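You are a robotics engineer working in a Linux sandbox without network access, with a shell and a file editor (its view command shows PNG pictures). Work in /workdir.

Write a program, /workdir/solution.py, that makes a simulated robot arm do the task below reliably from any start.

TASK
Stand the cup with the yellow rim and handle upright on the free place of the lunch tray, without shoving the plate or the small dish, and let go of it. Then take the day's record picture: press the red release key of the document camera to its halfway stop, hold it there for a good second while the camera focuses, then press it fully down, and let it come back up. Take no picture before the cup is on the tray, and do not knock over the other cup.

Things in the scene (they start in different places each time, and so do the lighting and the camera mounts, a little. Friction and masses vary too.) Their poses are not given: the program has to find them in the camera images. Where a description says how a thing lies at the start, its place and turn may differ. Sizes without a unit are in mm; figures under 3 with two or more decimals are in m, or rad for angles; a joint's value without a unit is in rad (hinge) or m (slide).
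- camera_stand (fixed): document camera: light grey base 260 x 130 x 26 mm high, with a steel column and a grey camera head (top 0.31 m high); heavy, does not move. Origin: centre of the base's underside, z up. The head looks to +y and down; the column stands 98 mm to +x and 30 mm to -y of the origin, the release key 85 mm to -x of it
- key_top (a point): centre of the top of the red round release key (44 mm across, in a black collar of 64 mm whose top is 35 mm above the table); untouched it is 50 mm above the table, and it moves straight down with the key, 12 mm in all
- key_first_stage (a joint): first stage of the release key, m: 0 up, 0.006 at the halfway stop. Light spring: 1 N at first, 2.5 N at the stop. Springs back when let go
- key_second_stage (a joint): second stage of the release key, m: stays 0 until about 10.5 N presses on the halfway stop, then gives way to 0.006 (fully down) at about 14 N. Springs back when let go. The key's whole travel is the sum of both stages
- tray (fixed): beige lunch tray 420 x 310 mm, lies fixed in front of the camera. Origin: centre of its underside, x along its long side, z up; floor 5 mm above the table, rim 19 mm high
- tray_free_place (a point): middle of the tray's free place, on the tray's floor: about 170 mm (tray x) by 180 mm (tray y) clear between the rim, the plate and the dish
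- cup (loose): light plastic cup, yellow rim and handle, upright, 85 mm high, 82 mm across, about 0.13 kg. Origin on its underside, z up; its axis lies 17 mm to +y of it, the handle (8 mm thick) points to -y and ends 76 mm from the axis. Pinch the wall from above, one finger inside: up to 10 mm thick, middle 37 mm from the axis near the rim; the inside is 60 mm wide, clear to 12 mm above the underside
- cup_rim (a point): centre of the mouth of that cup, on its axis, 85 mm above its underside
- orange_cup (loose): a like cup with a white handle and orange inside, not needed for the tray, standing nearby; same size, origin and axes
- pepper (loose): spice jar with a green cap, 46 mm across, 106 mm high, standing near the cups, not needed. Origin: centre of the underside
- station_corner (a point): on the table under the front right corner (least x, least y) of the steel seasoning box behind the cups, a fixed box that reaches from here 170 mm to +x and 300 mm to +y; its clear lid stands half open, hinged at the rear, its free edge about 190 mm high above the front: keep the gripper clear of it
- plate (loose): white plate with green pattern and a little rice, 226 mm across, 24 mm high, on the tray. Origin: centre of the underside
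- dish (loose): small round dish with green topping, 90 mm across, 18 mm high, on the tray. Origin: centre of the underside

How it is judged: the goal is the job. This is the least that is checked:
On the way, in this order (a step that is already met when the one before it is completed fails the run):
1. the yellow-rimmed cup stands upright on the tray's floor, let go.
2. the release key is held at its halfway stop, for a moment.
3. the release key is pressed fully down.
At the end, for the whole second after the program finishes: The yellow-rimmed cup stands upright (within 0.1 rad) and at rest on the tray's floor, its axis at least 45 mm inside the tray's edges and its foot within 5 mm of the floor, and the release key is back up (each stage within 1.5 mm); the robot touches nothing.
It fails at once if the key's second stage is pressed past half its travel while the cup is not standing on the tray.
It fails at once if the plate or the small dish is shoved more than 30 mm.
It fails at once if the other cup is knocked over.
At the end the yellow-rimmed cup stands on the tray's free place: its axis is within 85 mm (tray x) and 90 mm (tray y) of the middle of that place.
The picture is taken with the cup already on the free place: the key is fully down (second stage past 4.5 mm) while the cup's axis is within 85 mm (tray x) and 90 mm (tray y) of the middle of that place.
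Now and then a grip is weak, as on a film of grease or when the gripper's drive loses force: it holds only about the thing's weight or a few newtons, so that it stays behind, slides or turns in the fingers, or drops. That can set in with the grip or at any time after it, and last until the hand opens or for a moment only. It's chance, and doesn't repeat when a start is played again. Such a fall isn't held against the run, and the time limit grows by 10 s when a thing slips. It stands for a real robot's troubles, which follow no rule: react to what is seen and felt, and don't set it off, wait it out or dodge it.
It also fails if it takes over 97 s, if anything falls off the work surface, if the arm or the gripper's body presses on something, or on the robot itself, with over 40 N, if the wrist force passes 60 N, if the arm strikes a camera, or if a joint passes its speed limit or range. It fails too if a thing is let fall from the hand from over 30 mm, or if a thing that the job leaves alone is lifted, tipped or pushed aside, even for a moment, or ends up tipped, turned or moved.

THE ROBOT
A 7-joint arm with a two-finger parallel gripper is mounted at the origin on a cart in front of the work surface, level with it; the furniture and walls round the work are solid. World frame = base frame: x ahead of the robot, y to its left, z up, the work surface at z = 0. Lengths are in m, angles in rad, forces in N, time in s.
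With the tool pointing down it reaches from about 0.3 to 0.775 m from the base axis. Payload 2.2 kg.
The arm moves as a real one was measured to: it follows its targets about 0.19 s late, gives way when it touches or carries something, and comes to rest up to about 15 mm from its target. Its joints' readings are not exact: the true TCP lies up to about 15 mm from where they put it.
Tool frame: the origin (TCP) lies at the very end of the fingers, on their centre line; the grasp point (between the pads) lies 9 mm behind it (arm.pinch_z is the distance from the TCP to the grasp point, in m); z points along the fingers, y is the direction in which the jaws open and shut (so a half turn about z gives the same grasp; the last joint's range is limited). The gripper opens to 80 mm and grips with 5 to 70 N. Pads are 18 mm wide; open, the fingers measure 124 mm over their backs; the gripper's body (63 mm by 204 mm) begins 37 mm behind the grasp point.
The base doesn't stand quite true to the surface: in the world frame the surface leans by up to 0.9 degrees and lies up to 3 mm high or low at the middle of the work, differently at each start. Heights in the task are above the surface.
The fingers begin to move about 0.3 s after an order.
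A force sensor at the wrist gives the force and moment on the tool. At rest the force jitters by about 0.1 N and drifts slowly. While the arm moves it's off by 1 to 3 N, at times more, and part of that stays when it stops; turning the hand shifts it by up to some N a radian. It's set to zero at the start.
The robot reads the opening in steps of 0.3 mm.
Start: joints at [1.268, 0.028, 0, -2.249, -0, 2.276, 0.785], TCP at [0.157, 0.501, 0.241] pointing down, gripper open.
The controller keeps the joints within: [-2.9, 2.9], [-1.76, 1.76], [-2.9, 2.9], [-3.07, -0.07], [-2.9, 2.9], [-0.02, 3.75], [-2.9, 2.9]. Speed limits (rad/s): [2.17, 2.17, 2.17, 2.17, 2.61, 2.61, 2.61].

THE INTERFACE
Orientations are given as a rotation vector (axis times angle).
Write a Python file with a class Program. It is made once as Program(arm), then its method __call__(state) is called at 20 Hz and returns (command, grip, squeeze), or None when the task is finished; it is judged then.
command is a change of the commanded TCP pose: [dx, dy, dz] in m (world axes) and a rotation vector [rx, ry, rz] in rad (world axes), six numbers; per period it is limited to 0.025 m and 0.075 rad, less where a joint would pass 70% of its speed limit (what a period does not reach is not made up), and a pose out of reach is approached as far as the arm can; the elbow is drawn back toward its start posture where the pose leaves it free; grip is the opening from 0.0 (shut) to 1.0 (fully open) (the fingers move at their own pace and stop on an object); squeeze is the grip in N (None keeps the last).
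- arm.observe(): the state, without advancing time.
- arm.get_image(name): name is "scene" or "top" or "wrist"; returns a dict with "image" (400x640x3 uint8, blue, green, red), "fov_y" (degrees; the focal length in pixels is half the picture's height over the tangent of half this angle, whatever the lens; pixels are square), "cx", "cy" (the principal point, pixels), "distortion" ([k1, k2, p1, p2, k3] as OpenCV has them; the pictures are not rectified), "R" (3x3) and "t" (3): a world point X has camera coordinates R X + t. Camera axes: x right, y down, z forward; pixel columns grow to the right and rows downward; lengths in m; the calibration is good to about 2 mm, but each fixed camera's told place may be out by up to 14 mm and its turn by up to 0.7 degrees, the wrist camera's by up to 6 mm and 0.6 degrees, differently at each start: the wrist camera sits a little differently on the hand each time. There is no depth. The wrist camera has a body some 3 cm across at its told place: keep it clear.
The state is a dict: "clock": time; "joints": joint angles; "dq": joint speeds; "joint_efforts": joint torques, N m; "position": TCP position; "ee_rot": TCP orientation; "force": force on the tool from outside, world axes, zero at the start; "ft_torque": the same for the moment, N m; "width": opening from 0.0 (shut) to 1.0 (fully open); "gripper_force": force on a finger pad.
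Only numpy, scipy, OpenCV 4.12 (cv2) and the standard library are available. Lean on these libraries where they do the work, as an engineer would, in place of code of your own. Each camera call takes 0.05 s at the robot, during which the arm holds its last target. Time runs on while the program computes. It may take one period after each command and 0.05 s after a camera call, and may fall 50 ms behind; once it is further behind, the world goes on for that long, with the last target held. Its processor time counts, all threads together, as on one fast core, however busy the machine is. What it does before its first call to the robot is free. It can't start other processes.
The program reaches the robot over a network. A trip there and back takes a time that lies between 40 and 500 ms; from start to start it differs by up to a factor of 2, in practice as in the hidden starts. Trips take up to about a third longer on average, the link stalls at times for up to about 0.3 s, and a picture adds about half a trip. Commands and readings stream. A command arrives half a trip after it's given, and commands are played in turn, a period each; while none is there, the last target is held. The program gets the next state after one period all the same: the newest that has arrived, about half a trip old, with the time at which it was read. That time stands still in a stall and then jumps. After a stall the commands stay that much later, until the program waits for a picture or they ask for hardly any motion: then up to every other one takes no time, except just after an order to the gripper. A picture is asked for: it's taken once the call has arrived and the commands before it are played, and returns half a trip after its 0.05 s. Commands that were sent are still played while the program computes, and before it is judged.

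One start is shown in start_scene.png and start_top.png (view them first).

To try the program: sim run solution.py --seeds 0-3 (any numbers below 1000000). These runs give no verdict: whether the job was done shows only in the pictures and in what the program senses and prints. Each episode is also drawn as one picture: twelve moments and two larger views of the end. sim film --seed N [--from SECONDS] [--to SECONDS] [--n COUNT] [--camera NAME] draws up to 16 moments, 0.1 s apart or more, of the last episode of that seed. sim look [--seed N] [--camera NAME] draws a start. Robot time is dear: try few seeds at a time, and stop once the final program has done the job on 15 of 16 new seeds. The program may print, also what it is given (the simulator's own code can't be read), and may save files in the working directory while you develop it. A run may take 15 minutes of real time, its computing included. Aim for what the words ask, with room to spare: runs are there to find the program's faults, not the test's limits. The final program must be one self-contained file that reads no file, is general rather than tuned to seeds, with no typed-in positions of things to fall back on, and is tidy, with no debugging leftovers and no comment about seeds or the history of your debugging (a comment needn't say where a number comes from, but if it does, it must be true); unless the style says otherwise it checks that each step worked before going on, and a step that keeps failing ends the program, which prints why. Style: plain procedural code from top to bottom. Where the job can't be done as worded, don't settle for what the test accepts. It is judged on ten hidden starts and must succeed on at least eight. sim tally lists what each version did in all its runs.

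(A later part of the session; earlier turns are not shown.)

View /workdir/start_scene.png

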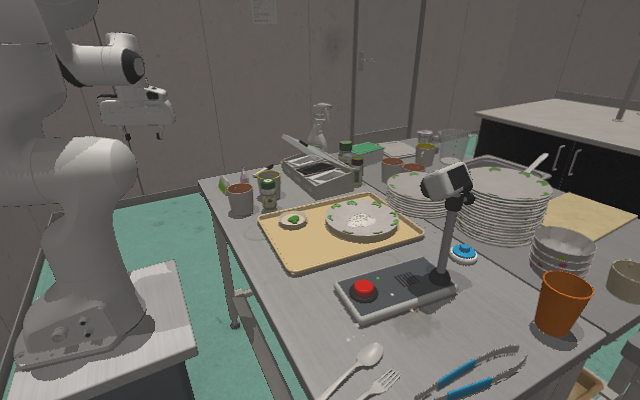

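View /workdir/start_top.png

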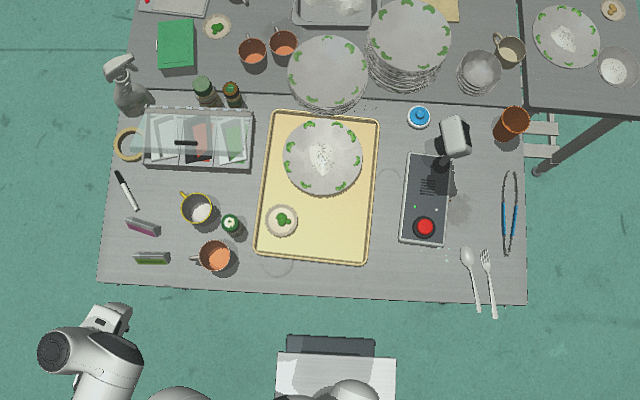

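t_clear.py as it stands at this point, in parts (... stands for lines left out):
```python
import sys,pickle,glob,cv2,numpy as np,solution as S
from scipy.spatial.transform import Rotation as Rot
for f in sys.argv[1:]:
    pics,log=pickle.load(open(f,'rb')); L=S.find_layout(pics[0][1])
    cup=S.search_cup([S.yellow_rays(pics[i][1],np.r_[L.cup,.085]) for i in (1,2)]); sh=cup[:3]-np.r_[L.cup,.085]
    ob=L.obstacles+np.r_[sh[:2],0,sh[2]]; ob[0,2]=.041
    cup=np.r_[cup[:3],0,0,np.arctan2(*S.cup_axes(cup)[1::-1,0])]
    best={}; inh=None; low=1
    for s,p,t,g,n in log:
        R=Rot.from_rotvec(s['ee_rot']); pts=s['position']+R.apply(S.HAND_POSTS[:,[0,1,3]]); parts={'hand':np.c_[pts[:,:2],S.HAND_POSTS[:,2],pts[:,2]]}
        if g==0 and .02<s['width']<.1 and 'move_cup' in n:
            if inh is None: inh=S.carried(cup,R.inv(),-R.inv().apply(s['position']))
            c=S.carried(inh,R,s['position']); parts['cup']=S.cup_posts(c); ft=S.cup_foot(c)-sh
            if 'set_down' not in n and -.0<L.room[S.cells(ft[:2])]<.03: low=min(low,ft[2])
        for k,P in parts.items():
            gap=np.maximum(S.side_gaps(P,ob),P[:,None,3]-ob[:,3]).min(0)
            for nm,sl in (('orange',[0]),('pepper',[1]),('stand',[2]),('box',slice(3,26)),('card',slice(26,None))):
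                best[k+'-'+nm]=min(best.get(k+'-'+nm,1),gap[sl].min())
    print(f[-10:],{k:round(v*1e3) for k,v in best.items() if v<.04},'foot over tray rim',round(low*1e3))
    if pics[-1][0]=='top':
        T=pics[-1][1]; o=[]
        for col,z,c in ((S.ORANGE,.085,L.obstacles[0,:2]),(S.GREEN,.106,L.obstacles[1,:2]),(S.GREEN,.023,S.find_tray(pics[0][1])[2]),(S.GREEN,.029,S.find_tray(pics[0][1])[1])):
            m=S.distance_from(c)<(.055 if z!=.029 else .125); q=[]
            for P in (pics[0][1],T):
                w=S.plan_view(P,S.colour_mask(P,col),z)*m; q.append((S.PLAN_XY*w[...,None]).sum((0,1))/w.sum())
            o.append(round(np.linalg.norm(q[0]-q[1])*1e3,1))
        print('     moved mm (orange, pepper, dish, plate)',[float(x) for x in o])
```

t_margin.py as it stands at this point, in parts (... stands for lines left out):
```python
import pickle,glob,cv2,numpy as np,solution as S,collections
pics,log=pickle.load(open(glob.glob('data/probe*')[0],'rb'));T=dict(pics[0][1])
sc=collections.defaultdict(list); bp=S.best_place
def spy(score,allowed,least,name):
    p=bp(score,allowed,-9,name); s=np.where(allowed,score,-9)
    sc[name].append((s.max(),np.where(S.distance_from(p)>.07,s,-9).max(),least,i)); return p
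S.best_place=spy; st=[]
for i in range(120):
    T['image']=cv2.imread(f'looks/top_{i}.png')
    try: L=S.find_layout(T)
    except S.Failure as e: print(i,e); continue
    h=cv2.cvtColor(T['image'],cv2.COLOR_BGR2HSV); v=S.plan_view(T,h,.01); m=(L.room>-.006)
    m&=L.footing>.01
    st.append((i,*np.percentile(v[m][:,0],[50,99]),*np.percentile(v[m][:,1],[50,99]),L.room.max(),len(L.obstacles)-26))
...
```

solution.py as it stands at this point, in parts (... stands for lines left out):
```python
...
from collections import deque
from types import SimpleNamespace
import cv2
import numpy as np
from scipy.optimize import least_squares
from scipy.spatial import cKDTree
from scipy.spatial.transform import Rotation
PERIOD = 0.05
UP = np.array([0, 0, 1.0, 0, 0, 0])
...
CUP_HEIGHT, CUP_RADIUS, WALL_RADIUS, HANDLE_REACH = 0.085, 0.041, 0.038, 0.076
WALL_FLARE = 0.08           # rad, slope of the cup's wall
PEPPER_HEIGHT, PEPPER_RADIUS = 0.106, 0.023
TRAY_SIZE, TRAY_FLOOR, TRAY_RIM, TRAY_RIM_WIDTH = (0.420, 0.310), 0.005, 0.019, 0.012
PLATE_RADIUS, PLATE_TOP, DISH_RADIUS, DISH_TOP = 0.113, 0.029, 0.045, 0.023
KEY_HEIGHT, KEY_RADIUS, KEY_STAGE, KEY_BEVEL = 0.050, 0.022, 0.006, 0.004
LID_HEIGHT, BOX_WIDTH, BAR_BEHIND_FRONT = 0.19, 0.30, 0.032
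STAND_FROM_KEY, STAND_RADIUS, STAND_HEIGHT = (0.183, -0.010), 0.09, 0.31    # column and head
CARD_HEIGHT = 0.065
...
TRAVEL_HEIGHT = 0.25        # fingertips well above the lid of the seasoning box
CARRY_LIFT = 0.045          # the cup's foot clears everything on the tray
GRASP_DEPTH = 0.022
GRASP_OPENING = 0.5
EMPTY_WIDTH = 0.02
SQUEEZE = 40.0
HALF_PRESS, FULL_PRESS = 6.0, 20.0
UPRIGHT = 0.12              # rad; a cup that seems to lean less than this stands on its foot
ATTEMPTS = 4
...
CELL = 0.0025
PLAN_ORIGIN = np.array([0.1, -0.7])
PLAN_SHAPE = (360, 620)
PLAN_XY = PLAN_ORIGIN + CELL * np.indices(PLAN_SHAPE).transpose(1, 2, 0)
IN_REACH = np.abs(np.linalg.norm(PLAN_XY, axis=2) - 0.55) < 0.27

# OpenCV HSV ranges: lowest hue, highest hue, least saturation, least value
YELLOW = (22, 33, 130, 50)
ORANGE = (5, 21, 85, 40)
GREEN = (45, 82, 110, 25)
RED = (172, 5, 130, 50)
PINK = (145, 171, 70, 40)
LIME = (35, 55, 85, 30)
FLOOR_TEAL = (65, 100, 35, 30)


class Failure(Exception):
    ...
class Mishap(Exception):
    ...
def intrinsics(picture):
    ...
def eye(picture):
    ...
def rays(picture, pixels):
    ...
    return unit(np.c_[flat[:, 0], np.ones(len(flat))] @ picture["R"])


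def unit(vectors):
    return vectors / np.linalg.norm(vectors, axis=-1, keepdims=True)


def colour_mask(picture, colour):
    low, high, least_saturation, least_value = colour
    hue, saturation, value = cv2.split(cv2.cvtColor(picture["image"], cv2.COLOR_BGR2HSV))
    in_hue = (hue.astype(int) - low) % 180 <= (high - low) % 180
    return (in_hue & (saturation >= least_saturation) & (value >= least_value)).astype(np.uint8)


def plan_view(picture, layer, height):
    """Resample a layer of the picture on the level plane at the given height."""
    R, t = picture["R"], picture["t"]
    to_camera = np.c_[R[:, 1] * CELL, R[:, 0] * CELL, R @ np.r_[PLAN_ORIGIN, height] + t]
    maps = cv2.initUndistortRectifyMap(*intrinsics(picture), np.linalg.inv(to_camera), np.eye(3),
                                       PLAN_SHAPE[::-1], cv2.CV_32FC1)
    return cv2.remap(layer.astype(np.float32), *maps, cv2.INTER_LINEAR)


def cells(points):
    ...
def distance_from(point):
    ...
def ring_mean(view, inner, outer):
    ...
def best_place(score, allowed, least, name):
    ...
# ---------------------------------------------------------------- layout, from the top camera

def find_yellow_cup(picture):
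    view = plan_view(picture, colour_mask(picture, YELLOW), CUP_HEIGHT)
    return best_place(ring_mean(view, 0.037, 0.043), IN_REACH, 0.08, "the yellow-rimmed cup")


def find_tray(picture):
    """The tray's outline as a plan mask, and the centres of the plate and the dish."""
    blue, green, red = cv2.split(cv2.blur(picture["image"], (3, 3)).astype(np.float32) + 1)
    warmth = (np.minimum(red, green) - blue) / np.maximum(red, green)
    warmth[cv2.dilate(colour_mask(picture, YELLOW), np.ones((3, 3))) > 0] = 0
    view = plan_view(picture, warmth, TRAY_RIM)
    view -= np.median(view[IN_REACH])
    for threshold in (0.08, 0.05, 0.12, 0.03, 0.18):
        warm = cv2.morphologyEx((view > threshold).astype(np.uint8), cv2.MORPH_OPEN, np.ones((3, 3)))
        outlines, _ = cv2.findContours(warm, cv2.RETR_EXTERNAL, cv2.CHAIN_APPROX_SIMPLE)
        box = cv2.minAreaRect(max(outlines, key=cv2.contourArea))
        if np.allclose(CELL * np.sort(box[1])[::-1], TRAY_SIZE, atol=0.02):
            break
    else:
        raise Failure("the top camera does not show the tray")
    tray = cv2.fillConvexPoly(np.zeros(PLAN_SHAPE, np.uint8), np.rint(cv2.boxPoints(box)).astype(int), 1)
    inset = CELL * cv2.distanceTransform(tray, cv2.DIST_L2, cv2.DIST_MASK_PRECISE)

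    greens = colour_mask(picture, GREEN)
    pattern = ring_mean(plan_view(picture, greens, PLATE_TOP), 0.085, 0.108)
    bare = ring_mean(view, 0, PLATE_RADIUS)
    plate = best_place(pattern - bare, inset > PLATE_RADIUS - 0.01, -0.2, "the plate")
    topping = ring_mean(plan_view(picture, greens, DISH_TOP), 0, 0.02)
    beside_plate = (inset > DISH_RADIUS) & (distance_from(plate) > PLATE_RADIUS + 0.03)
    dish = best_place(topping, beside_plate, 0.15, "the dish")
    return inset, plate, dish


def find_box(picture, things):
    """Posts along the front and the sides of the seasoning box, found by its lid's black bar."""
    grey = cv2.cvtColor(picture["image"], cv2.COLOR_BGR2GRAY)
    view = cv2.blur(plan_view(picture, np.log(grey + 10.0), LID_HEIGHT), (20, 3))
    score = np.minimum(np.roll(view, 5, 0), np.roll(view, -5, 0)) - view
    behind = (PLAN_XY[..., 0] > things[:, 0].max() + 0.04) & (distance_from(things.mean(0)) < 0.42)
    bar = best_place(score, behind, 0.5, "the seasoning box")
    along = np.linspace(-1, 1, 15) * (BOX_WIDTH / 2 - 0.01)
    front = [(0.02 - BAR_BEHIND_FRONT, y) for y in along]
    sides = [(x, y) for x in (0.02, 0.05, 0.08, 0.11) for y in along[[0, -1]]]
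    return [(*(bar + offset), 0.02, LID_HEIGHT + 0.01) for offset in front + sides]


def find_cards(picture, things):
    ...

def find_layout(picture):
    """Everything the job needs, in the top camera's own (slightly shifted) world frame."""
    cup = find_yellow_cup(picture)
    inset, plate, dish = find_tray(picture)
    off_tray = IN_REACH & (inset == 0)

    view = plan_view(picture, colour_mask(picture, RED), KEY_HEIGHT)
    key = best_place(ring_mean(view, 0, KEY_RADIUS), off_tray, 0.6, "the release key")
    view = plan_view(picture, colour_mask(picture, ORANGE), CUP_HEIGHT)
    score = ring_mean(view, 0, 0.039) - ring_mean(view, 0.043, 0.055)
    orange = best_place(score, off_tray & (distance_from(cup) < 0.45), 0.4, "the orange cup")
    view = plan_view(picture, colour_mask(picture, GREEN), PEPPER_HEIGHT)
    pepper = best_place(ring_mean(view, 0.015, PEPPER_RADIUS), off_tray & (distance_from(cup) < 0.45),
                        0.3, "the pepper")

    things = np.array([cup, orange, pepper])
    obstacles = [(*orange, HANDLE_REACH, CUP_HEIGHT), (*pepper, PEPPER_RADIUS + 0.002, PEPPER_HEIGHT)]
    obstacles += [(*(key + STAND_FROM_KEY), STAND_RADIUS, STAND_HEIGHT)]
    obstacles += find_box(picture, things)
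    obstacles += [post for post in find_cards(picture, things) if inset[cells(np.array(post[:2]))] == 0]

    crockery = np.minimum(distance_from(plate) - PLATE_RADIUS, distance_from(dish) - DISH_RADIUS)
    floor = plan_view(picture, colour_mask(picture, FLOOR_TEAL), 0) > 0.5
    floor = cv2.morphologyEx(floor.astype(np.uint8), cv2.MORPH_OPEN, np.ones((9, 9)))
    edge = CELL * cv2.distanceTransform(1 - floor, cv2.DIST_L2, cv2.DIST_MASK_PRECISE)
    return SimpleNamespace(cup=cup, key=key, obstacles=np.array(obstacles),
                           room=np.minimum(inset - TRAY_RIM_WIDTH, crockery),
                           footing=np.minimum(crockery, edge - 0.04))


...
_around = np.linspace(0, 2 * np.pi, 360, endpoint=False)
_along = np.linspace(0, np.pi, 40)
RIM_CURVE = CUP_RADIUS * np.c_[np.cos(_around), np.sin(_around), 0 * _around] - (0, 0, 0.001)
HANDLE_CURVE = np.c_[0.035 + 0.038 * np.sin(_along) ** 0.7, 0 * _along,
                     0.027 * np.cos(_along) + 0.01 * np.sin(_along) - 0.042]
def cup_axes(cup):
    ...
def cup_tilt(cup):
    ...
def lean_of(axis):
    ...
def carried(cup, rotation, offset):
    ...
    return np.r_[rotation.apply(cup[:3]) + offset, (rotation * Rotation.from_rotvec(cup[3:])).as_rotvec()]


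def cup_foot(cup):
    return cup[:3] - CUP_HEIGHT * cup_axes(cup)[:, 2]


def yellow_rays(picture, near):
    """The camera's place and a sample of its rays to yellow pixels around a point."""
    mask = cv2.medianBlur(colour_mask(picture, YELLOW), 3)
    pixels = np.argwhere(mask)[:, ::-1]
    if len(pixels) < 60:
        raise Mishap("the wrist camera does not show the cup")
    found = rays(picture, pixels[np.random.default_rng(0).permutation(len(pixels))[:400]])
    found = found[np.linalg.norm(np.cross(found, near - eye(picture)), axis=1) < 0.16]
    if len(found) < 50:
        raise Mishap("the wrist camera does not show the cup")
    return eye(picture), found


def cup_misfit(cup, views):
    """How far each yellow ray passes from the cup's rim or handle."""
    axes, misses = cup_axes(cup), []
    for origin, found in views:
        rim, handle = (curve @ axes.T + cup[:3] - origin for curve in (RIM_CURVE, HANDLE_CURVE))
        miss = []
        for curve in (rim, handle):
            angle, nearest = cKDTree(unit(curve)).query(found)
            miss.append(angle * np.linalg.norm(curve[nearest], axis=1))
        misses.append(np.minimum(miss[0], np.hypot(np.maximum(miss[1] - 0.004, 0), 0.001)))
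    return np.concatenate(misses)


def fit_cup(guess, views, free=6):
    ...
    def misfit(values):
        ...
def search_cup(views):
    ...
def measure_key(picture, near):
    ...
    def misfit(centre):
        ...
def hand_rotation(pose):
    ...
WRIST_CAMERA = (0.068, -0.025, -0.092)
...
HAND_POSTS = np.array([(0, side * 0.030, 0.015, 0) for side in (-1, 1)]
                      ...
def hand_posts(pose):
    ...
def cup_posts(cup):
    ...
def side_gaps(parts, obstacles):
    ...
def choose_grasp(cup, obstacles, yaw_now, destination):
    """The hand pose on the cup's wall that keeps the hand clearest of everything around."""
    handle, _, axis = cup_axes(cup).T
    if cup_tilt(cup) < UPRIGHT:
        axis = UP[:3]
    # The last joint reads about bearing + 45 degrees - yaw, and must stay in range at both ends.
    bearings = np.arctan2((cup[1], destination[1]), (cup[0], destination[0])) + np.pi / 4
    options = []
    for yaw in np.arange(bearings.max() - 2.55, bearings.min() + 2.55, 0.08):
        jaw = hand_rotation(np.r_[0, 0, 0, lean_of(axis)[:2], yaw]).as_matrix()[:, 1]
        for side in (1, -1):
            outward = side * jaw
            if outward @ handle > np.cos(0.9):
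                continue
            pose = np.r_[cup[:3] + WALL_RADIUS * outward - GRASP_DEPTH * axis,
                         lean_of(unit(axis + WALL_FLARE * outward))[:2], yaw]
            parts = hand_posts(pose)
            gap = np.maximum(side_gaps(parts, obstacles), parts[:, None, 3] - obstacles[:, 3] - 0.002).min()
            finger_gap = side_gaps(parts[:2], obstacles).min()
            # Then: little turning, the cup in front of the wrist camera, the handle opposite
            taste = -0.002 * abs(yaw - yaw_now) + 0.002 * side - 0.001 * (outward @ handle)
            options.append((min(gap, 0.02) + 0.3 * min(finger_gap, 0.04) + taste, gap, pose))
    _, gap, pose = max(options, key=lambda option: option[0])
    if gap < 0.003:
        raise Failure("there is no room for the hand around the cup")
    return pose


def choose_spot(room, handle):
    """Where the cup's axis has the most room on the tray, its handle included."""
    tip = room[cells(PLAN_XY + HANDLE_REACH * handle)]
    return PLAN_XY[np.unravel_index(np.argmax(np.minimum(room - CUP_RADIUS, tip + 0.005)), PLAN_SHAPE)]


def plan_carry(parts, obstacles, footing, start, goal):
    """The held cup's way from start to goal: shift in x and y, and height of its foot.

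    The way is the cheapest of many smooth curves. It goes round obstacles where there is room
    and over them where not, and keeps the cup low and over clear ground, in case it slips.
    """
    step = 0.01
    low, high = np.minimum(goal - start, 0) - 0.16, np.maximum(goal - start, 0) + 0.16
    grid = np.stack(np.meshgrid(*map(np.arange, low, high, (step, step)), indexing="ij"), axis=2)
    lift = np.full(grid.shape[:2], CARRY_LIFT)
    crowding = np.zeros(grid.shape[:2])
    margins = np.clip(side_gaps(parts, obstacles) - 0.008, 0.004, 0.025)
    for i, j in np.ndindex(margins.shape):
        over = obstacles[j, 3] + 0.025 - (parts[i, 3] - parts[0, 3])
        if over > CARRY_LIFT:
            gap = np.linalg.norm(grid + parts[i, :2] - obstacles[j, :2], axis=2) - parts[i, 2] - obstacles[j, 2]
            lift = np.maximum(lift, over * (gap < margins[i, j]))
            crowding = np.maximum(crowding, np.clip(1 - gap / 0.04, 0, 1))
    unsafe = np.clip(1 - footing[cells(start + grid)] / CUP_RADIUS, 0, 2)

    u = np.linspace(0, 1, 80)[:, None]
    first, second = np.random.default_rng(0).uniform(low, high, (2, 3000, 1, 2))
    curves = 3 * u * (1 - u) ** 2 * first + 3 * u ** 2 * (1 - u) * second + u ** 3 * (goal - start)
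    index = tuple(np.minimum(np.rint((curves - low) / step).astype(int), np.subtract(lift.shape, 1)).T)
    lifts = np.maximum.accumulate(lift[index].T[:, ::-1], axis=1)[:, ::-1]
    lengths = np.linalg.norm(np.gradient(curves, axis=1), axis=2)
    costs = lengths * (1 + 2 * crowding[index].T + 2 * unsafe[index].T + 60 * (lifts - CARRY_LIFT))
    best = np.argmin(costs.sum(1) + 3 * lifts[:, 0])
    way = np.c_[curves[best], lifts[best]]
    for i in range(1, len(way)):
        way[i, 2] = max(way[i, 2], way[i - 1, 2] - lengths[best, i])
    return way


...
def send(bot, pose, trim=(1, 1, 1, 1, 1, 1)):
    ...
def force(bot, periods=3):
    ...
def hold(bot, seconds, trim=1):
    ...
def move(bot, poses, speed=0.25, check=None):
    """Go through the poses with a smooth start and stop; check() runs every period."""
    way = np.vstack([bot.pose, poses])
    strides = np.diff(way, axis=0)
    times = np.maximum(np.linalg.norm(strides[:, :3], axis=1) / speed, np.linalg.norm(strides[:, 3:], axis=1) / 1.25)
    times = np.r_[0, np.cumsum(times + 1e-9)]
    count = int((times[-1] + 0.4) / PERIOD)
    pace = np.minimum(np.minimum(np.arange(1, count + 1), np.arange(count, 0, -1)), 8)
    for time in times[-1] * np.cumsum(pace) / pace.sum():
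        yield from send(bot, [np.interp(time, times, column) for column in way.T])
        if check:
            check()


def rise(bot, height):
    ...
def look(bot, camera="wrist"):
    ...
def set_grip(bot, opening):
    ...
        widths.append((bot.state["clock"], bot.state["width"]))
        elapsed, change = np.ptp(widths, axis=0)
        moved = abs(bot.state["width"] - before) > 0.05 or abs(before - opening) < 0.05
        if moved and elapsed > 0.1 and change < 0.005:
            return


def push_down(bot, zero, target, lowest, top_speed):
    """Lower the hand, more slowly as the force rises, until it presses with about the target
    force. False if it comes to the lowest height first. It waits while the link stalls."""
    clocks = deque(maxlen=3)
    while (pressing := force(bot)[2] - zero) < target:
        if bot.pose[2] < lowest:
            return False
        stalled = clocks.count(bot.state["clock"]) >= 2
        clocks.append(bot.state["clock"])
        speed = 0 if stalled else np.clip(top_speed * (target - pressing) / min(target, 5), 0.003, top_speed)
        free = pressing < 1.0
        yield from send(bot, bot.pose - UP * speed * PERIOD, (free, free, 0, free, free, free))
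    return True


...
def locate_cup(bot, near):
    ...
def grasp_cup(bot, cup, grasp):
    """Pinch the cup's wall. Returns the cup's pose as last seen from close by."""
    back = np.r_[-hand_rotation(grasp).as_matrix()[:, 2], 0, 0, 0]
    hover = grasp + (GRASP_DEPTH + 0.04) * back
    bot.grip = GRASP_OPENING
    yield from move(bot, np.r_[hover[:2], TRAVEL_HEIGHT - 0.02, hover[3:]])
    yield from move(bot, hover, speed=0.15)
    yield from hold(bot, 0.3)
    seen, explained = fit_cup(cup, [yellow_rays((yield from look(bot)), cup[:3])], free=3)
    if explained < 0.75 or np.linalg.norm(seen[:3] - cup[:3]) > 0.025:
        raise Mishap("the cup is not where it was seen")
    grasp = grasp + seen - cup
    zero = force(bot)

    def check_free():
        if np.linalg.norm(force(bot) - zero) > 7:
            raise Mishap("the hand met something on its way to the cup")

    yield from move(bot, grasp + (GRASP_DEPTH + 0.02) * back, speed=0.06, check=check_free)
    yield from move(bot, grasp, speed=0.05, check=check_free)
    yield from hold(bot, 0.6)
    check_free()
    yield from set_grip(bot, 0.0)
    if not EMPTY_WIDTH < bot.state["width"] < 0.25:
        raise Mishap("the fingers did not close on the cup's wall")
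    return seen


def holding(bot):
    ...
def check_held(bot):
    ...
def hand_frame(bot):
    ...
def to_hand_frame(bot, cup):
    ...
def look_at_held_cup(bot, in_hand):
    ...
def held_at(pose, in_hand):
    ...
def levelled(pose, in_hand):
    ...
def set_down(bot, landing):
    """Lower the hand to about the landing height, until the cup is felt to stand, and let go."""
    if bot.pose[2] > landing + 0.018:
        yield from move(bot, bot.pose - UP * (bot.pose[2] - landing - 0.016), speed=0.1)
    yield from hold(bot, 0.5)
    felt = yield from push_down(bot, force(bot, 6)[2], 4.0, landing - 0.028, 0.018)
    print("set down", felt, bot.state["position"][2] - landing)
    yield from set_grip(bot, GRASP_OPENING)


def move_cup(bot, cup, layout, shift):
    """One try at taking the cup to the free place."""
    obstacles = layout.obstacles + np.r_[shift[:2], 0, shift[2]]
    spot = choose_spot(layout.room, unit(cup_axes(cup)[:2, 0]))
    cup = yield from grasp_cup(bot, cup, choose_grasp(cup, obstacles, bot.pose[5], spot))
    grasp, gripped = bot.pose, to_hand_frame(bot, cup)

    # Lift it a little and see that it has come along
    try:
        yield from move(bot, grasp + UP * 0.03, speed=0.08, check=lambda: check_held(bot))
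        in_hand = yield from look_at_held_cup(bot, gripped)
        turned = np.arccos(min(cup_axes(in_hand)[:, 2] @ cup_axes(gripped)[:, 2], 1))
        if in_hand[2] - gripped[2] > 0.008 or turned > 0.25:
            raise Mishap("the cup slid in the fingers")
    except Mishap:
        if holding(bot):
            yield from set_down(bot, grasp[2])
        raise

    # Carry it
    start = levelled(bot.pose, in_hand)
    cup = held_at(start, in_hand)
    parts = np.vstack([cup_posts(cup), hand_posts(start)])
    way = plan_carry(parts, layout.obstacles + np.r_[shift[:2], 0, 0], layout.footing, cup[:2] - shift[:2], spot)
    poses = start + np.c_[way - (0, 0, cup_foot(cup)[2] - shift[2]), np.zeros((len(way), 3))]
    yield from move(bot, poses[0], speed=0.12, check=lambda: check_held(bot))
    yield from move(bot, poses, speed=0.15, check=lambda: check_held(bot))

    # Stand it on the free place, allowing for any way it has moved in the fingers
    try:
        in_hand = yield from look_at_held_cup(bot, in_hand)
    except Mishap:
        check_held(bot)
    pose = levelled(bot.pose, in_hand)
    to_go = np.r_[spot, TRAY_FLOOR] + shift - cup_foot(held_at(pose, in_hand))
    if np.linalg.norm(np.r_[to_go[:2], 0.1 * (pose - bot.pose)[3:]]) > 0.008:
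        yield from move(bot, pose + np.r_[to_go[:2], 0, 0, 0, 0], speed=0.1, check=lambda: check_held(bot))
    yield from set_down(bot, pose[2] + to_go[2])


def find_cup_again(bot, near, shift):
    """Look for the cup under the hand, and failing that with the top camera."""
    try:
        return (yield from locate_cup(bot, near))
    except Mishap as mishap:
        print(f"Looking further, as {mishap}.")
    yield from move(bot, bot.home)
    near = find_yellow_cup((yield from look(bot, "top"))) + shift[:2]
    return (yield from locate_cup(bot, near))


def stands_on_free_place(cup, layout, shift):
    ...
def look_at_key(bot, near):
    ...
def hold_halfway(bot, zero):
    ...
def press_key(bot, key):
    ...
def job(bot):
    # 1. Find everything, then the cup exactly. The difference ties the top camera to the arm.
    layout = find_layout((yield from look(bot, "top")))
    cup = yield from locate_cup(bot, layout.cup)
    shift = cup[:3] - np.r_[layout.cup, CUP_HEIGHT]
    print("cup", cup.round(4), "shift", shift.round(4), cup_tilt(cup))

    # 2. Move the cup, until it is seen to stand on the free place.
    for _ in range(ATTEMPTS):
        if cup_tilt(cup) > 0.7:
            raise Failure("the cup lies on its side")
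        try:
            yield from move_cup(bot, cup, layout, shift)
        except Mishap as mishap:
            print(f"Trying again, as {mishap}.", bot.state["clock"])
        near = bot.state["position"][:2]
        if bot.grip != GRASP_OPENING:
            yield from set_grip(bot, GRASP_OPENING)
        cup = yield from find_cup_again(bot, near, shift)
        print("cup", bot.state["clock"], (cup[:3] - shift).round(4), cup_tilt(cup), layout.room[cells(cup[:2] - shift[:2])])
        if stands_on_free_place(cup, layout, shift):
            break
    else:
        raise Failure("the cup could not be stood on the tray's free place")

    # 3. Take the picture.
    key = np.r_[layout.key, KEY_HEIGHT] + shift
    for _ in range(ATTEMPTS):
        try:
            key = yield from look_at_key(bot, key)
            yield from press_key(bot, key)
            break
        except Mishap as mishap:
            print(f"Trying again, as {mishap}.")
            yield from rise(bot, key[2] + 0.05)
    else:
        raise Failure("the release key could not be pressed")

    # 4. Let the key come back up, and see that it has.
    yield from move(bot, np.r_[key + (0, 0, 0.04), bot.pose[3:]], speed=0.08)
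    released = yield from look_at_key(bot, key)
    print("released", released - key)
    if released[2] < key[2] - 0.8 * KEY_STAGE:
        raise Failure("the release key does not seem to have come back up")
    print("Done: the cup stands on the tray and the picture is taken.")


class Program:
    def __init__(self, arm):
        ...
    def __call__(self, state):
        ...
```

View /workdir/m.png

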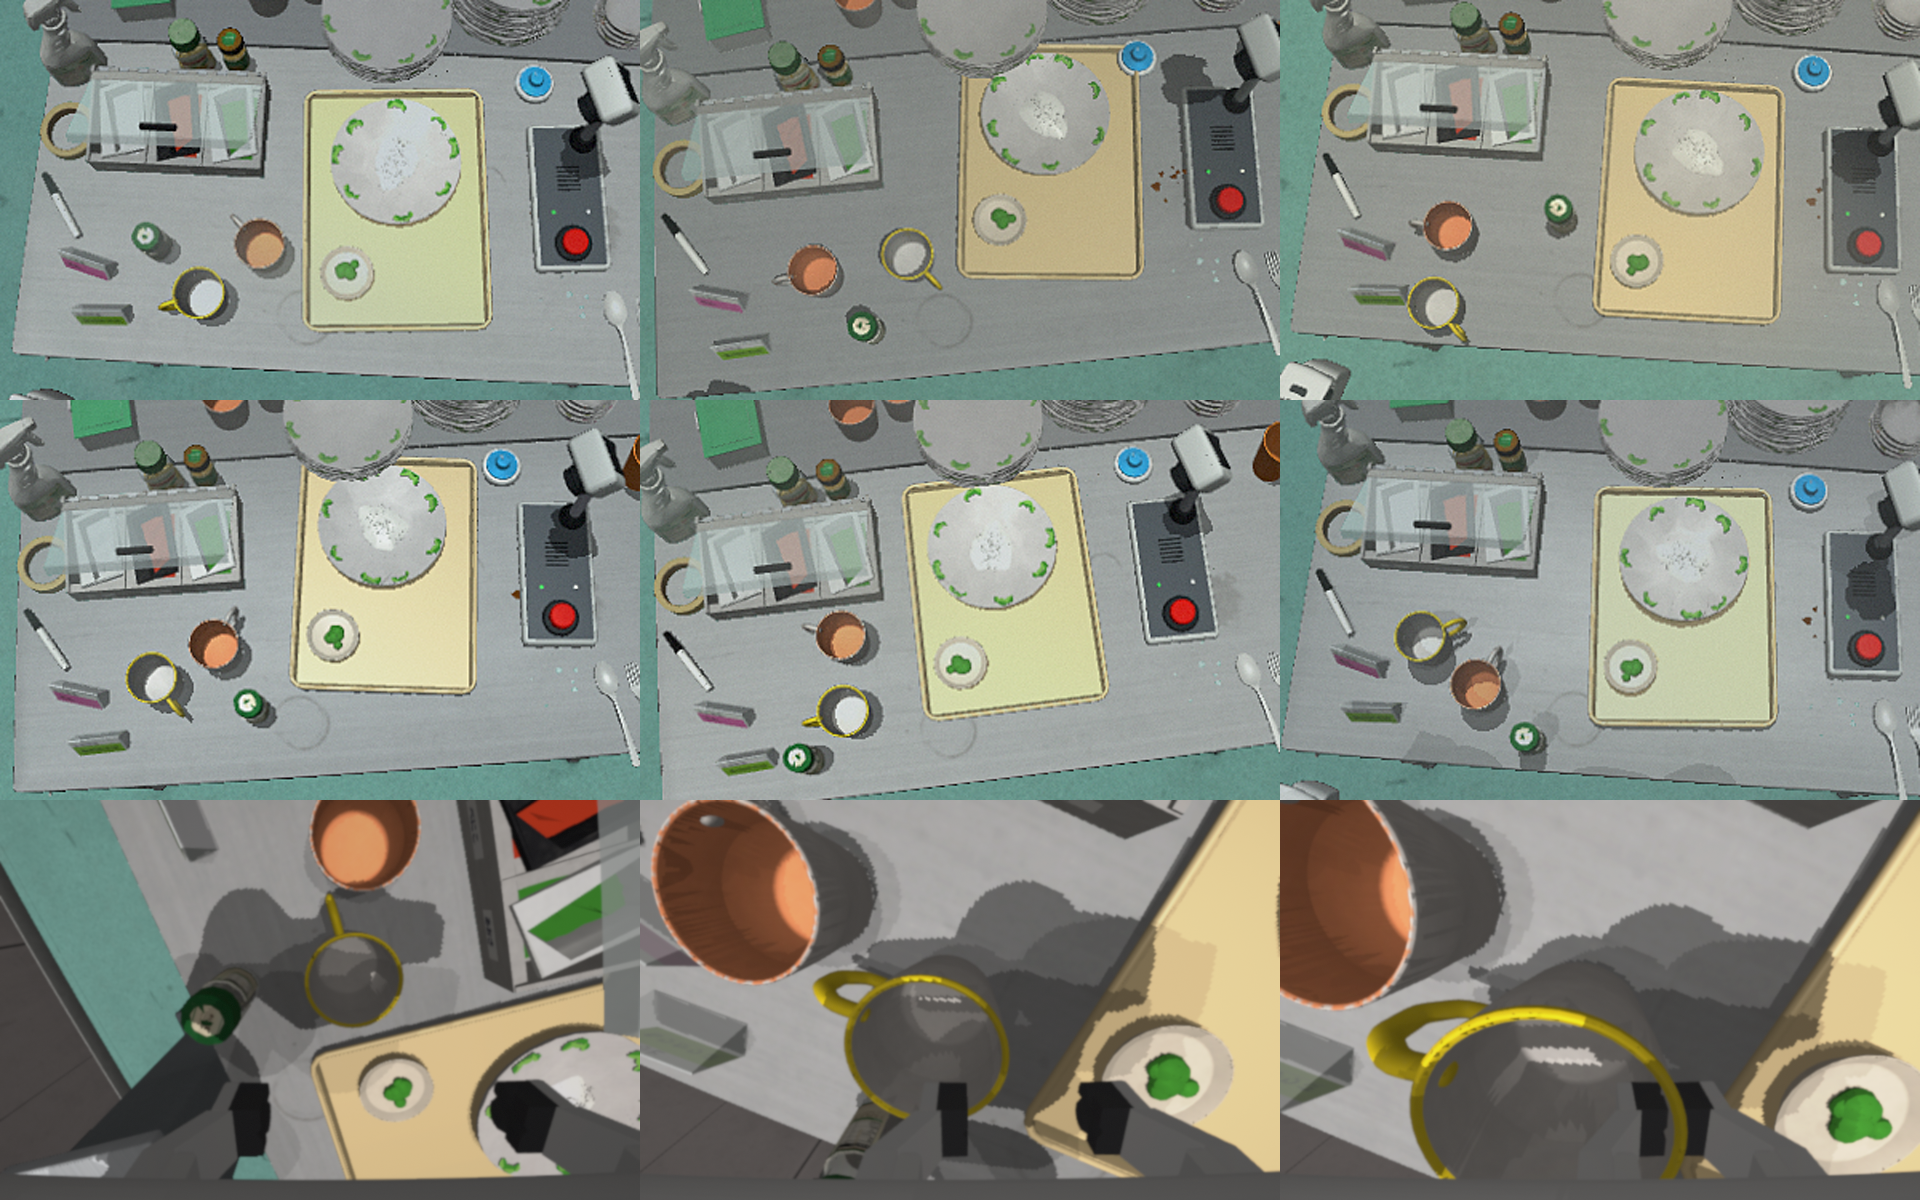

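```bash
cd /workdir; python3 - <<'E'
import re
s=open('solution.py').read()
def rep(a,b):
    global s
    assert s.count(a)==1,(a,s.count(a)); s=s.replace(a,b)
def between(a,b,new):
    global s
    i=s.index(a); j=s.index(b,i); s=s[:i]+new+s[j:]
s=re.sub(r'\n *print\("(held|set down|cup|half|full|released)".*','',s)
rep('''print(f"Trying again, as {mishap}.", bot.state["clock"])''','''print(f"Trying again, as {mishap}.")''')
rep("RED = (172, 5, 130, 50)","RED = (172, 4, 100, 50)")
rep("GREEN = (45, 82, 110, 25)","GREEN = (45, 80, 110, 25)")
between("def colour_mask","def plan_view",'''def colour_mask(picture, colour, paleness=1.0):
    low, high, least_saturation, least_value = colour
    hue, saturation, value = cv2.split(cv2.cvtColor(picture["image"], cv2.COLOR_BGR2HSV))
    in_hue = (hue.astype(int) - low) % 180 <= (high - low) % 180
    return (in_hue & (saturation >= paleness * least_saturation) & (value >= least_value)).astype(np.uint8)


def colour_weight(picture, colour):
    """Like colour_mask, but a pixel washed out by glare still counts in part."""
    return np.mean([colour_mask(picture, colour, paleness) for paleness in (1.0, 0.75, 0.5)], axis=0)


''')
rep('''    view = plan_view(picture, colour_mask(picture, YELLOW), CUP_HEIGHT)
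    return best_place(ring_mean(view, 0.037, 0.043), IN_REACH, 0.08, "the yellow-rimmed cup")''',
'''    view = plan_view(picture, colour_weight(picture, YELLOW), CUP_HEIGHT)
    score = ring_mean(view, 0.037, 0.043) - np.maximum(ring_mean(view, 0.025, 0.033), ring_mean(view, 0.047, 0.055))
    return best_place(score, IN_REACH, 0.08, "the yellow-rimmed cup")''')
rep("    greens = colour_mask(picture, GREEN)","    greens = colour_weight(picture, GREEN)")
rep('''    """The tray's outline as a plan mask, and the centres of the plate and the dish."""''','''    """A plan of the distance inside the tray's edge, and the centres of the plate and the dish."""''')
rep("    score = np.minimum(np.roll(view, 5, 0), np.roll(view, -5, 0)) - view\n","    score = np.min([np.roll(view, step, (0, 1)) for step in ((5, 0), (-5, 0), (0, 25), (0, -25))], axis=0) - view\n")
rep('behind, 0.5, "the seasoning box"','behind, 0.3, "the seasoning box"')
between("    view = plan_view(picture, colour_mask(picture, RED), KEY_HEIGHT)","    obstacles += find_box",'''    near_cup = off_tray & (distance_from(cup) < 0.4)
    key = find_round(picture, RED, KEY_HEIGHT, (0, KEY_RADIUS), off_tray, "the release key")
    orange = find_round(picture, ORANGE, CUP_HEIGHT, (0, CUP_RADIUS - 0.002), near_cup, "the orange cup")
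    pepper = find_round(picture, GREEN, PEPPER_HEIGHT, (0.015, PEPPER_RADIUS), near_cup, "the pepper")

    things = np.array([cup, orange, pepper])
    obstacles = [(*orange, CUP_RADIUS, CUP_HEIGHT),
                 (*orange, HANDLE_REACH, CUP_HEIGHT - 0.005),       # its white handle may point anywhere
                 (*pepper, PEPPER_RADIUS + 0.002, PEPPER_HEIGHT),
                 (*(key + STAND_FROM_KEY), STAND_RADIUS, STAND_HEIGHT)]
''')
rep("off_tray = IN_REACH & (inset == 0)\n\n","off_tray = IN_REACH & (inset == 0)\n")
rep("def find_tray(picture):",'''def find_round(picture, colour, height, radii, allowed, name):
    """The centre of a coloured disc or ring that stands out from what is around it."""
    view = plan_view(picture, colour_weight(picture, colour), height)
    score = ring_mean(view, *radii) - ring_mean(view, radii[1] + 0.004, radii[1] + 0.014)
    return best_place(score, allowed, 0.2, name)


def find_tray(picture):''')
between("def yellow_rays","def cup_misfit",'''def yellow_rays(picture, near):
    """The camera's place and a sample of its rays to yellow pixels around a point."""
    for paleness, enough in ((1.0, 500), (0.8, 300), (0.65, 100)):
        pixels = np.argwhere(cv2.medianBlur(colour_mask(picture, YELLOW, paleness), 3))[:, ::-1]
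        if len(pixels) >= enough:
            found = rays(picture, pixels)
            found = found[np.linalg.norm(np.cross(found, near - eye(picture)), axis=1) < 0.16]
            if len(found) >= enough:
                return eye(picture), np.random.default_rng(0).permutation(found)[:400]
    raise Mishap("the wrist camera does not show the cup")


''')
rep('''            gap = np.maximum(side_gaps(parts, obstacles), parts[:, None, 3] - obstacles[:, 3] - 0.002).min()''','''            gap = np.maximum(side_gaps(parts, obstacles), 1.5 * (parts[:, None, 3] - obstacles[:, 3])).min()''')
rep("min(gap, 0.02) + 0.3","min(gap, 0.03) + 0.3")
rep("def choose_spot",'''def choose_way_out(parts, obstacles):
    """A small sideways step, as part of a pose, that eases the cup away from close neighbours."""
    steps = np.r_[0, 0.01 * np.exp(1j * np.linspace(0, 2 * np.pi, 16, endpoint=False))]
    steps = np.c_[steps.real, steps.imag, np.zeros((len(steps), 4))]
    alongside = parts[:, None, 3] < obstacles[:, 3] + 0.01

    def crowding(step):
        gaps = np.maximum(side_gaps(parts + step[:4], obstacles), -0.003)
        return np.exp(-gaps / 0.01).max(axis=0, where=alongside, initial=0).sum() + 3 * np.linalg.norm(step)

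    return min(steps, key=crowding)


def choose_spot''')
rep('''    grasp, gripped = bot.pose, to_hand_frame(bot, cup)
''','''    grasp, gripped = bot.pose, to_hand_frame(bot, cup)
    aside = choose_way_out(np.vstack([cup_posts(cup), hand_posts(grasp)]), obstacles)
''')
rep('''        yield from move(bot, grasp + UP * 0.03, speed=0.08, check=lambda: check_held(bot))
''','''        yield from move(bot, grasp + aside + np.outer((0.015, 0.03), UP), speed=0.08, check=check_held)
''')
s=s.replace("check=lambda: check_held(bot)","check=check_held")
rep("            check()\n","            check(bot)\n")
rep("check() runs every period","check(bot) runs every period")
rep("def check_free():","def check_free(bot):")
rep("    check_free()\n","    check_free(bot)\n")
rep('''            raise Mishap("the cup slid in the fingers")
''','''            raise Mishap("the cup slid in the fingers")
        if bot.state["gripper_force"] < SQUEEZE / 3:
            raise Mishap("the grip has gone weak")
''')
rep('''    felt = yield from push_down(bot, force(bot, 6)[2], 4.0, landing - 0.028, 0.018)
''','''    # A cup that slides in the fingers gives no force; the lowest height is well past its landing.
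    yield from push_down(bot, force(bot, 6)[2], 4.0, landing - 0.028, 0.018, check_held)
''')
rep('''    if bot.pose[2] > landing + 0.018:
        yield from move(bot, bot.pose - UP * (bot.pose[2] - landing - 0.016), speed=0.1)''','''    if bot.pose[2] > landing + 0.018:
        yield from move(bot, bot.pose - UP * (bot.pose[2] - landing - 0.016), speed=0.1, check=check_held)''')
rep("def push_down(bot, zero, target, lowest, top_speed):","def push_down(bot, zero, target, lowest, top_speed, check=None):")
rep('''(free, free, 0, free, free, free))
''','''(free, free, 0, free, free, free))
        if check:
            check(bot)
''')
rep("def find_cup_again(bot, near, shift):\n    \"\"\"Look for the cup under the hand, and","def find_cup(bot, near, shift):\n    \"\"\"Look for the cup where it is expected, and")
rep("find_cup_again(bot, near, shift)","find_cup(bot, near, shift)")
rep("cup = yield from locate_cup(bot, layout.cup)","cup = yield from find_cup(bot, layout.cup, np.zeros(3))")
open('solution.py','w').write(s)

w=open('wrap.txt').read()
w=w.replace("            if out is None: _pk","            if out is None: s.bot.arm.get_image('top'); _pk")
open('wrap.txt','w').write(w)
t=open('t_clear.py').read()
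t=t.replace("; ob[0,2]=.041","").replace("('pepper',[1]),('stand',[2]),('box',slice(3,26)),('card',slice(26,None))","('pepper',[2]),('box',slice(4,27)),('card',slice(27,None))").replace("L.obstacles[1,:2]","L.obstacles[2,:2]")
open('t_clear.py','w').write(t)
E
sed -i '/^for f in sorted/,$d' t_margin.py; python3 t_margin.py
cat > t_haze.py <<'E'
import pickle,glob,cv2,numpy as np,solution as S
pics,log=pickle.load(open(glob.glob('data/probe*')[0],'rb'));T=dict(pics[0][1]); rng=np.random.default_rng(1); bad=0
for i in range(120):
    im=cv2.imread(f'looks/top_{i}.png'); T['image']=im; L=S.find_layout(T)
    c=rng.uniform((160,160),(450,260)); y,x=np.mgrid[:400,:640]; a=(.33*np.exp(-((x-c[0])**2+(y-c[1])**2)/2/50**2))[...,None]
    T['image']=(im*(1-a)+a*200).astype(np.uint8)
    try:
        M=S.find_layout(T); h=np.array([1.,0]); e=[np.abs(a-b).max() for a,b in ((L.cup,M.cup),(L.key,M.key),(L.obstacles[:27],M.obstacles[:27]),(S.choose_spot(L.room,h),S.choose_spot(M.room,h)))]
        if max(e)>.008: print(i,np.round(e,3))
    except S.Failure as e: print(i,e)
E
python3 t_haze.py; python3 t_layout.py 60 90 | awk '{print $1,$8,$10,$12}' | tr '\n' ';'
```

View /workdir/m.png

```text
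the yellow-rimmed cup least 0.08 min 0.51 79.0 max runner-up 0.2 min lead 0.37 70.0
the plate least -0.2 min 0.07 71.0 max runner-up 0.0 min lead 0.13 95.0
the dish least 0.15 min 0.66 54.0 max runner-up 0.15 min lead 0.56 4.0
the release key least 0.2 min 0.93 71.0 max runner-up 0.11 min lead 0.85 63.0
the orange cup least 0.2 min 0.86 115.0 max runner-up 0.17 min lead 0.81 77.0
the pepper least 0.2 min 0.49 115.0 max runner-up 0.24 min lead 0.27 115.0
the seasoning box least 0.3 min 0.86 59.0 max runner-up 1.0 min lead 0.41 59.0
[[ 72.     22.352  99.82   76.299 168.256   0.092  15.   ]
 [ 99.     32.797  36.569  72.875 108.471   0.088  16.   ]
 [  8.     36.     38.824  62.787 107.846   0.086  14.   ]
 [ 43.     30.93   35.884  69.176 104.964   0.088  12.   ]
 [ 48.     25.     26.406  78.461 103.934   0.088  14.   ]
 [  5.     35.953  38.86   50.148 102.903   0.088  15.   ]
 [ 51.     33.715  78.904  65.315 102.412   0.089  13.   ]
 [ 24.     35.406  72.011  23.796  99.796   0.093  14.   ]]
[ 0.    20.5   22.323 23.796 66.872  0.086  9.   ] [119.     36.795 101.673  91.18  168.256   0.094  19.   ] [ 9.  9. 10. 10. 10. 10. 10. 10. 10. 10. 10. 11. 11. 11. 11. 11. 11. 11.
 11. 11.]
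115 [0.   0.   0.12 0.  ]
60 0.032 1.15 0.045;61 0.029 1.71 0.105;62 0.023 2.92 0.119;63 0.029 2.07 0.11;64 0.032 -0.15 0.045;65 0.031 2.27 0.11;66 0.03 -0.18 0.105;67 0.032 1.24 0.045;68 0.034 1.25 0.045;69 0.022 2.93 0.09;70 0.036 2.49 0.11;71 0.027 0.15 0.045;72 0.03 0.46 0.045;73 0.031 1.37 0.07;74 0.036 2.82 0.045;75 0.037 2.9 0.131;76 0.03 2.96 0.093;77 0.026 2.13 0.105;78 0.031 -0.42 0.09;79 0.03 -0.64 0.045;80 0.025 2.48 0.11;81 0.024 -0.43 0.045;82 0.031 2.38 0.11;83 0.029 1.95 0.105;84 0.032 2.71 0.045;85 0.022 0.99 0.045;86 0.031 2.66 0.11;87 0.023 3.25 0.105;88 0.031 2.75 0.11;89 0.031 -0.37 0.105;
```

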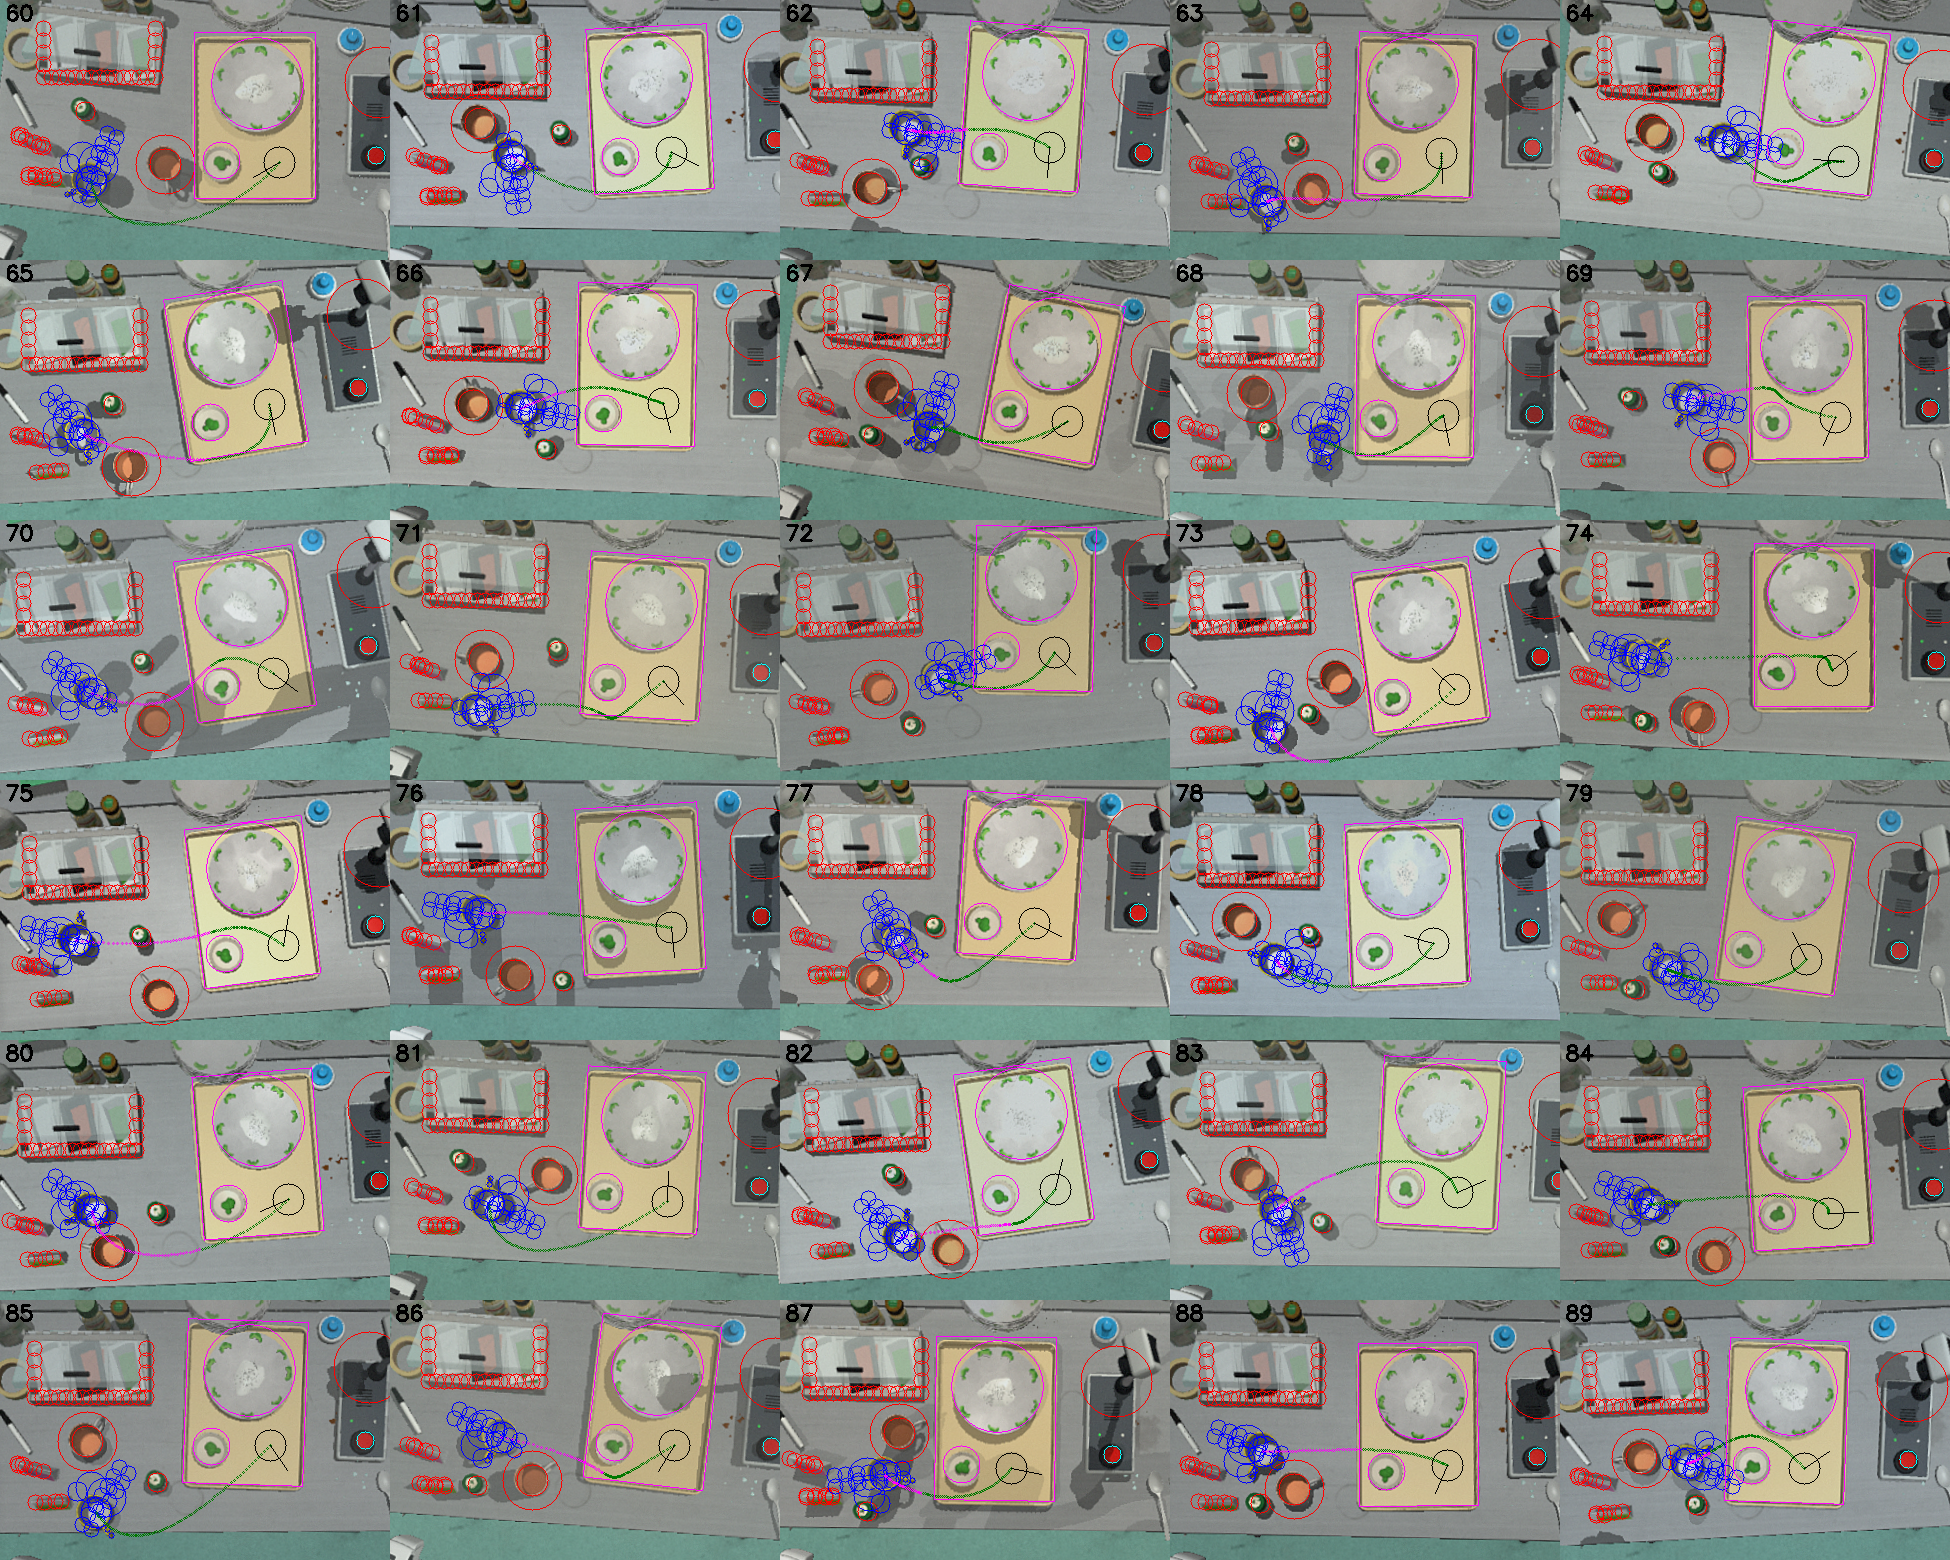

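```bash
cd /workdir; python3 - <<'E'
s=open('solution.py').read()
def rep(a,b):
    global s
    assert s.count(a)==1,(a,s.count(a)); s=s.replace(a,b)
rep("footing=np.minimum(crockery, edge - 0.04))","footing=np.minimum(np.maximum(crockery, -0.02), 3 * (edge - 0.055)))")
rep("/ CUP_RADIUS, 0, 2)","/ CUP_RADIUS, 0, None)")
rep('''    """Everything the job needs, in the top camera's own (slightly shifted) world frame."""''','''    """Everything the job needs, in the top camera's own (slightly shifted) world frame.

    room is a plan of the clear radius on the tray's floor. footing is a plan that is low where
    a slipping cup would land badly: on the plate, on the dish or, worst, at the table's edge.
    """''')
open('solution.py','w').write(s)
E
cat > inject.txt <<'E'

_P2 = Program; _fl = find_layout; _sc = search_cup; _G = {}
def find_layout(p):
    _G['L'] = _fl(p); return _G['L']
def search_cup(v):
    c = _sc(v); print('cup', c[:3].round(3), 'tilt', round(cup_tilt(c), 2)); return c
class Program(_P2):
    n = None
    def __call__(s, state):
        out = super().__call__(state)
        if out is None: return None
        b = s.bot
        if s.n is None and b.grip == 0 and state['width'] > .02 and s.log[-1][4] == 'move_cup/move' and state['clock'] > 14 and (TRIGGER):
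            s.n = 0; print('inject', state['clock'], b.pose.round(3))
        if s.n is not None:
            s.n += 1
            if s.n < 7: return out[0], 0.13, out[2]
        return out
E
(cat solution.py wrap.txt; sed "s/TRIGGER/_G['L'].room[cells(b.pose[:2])] > -0.011/" inject.txt) > inj.py; sim run inj.py --seeds 12-14
```

```text
seed 12: ran (30.06 s, 1.22 s of it while the program computed)
  peaks (forces smoothed over 0.04 s; joint_speed as a share of its limit): {'wrist_N': 1.51, 'joint_speed': 0.48}
  printed:
    cup [0.415 0.278 0.087] tilt 0.06
    inject 14.7333 [0.445 0.213 0.109 0.033 0.073 1.145]
    Trying again, as the cup slipped out of the fingers.
    cup [0.413 0.224 0.157] tilt 0.48
    Trying again, as the cup is not where it was seen.
    cup [0.435 0.259 0.253] tilt 0.99
    Stopped: the cup lies on its side.
    data/run_17992161995505.pkl
seed 13: ran (64.19 s, 1.32 s of it while the program computed)
  peaks (forces smoothed over 0.04 s; joint_speed as a share of its limit): {'wrist_N': 23.21, 'joint_speed': 0.35}
  printed:
    cup [0.517 0.39  0.092] tilt 0.05
    inject 17.9667 [ 0.433  0.026  0.113 -0.023 -0.077  1.282]
    Trying again, as the cup slipped out of the fingers.
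    cup [ 0.482 -0.01   0.092] tilt 0.03
    cup [ 0.522 -0.038  0.091] tilt 0.04
    Done: the cup stands on the tray and the picture is taken.
    data/run_17992161995334.pkl
seed 14: ran (62.49 s, 1.68 s of it while the program computed)
  peaks (forces smoothed over 0.04 s; joint_speed as a share of its limit): {'wrist_N': 23.42, 'joint_speed': 0.49}
  printed:
    cup [0.417 0.205 0.085] tilt 0.04
    inject 15.5667 [ 0.427  0.169  0.107 -0.048  0.064  2.212]
    Trying again, as the cup slipped out of the fingers.
    cup [0.402 0.118 0.1  ] tilt 0.02
    cup [ 0.499 -0.075  0.092] tilt 0.03
    Done: the cup stands on the tray and the picture is taken.
    data/run_17992161996076.pkl
seed 12 drawn, picture: /workdir/pics/film_17_12.png
seed 13 drawn, picture: /workdir/pics/film_17_13.png
seed 14 drawn, picture: /workdir/pics/film_17_14.png
3 run
```

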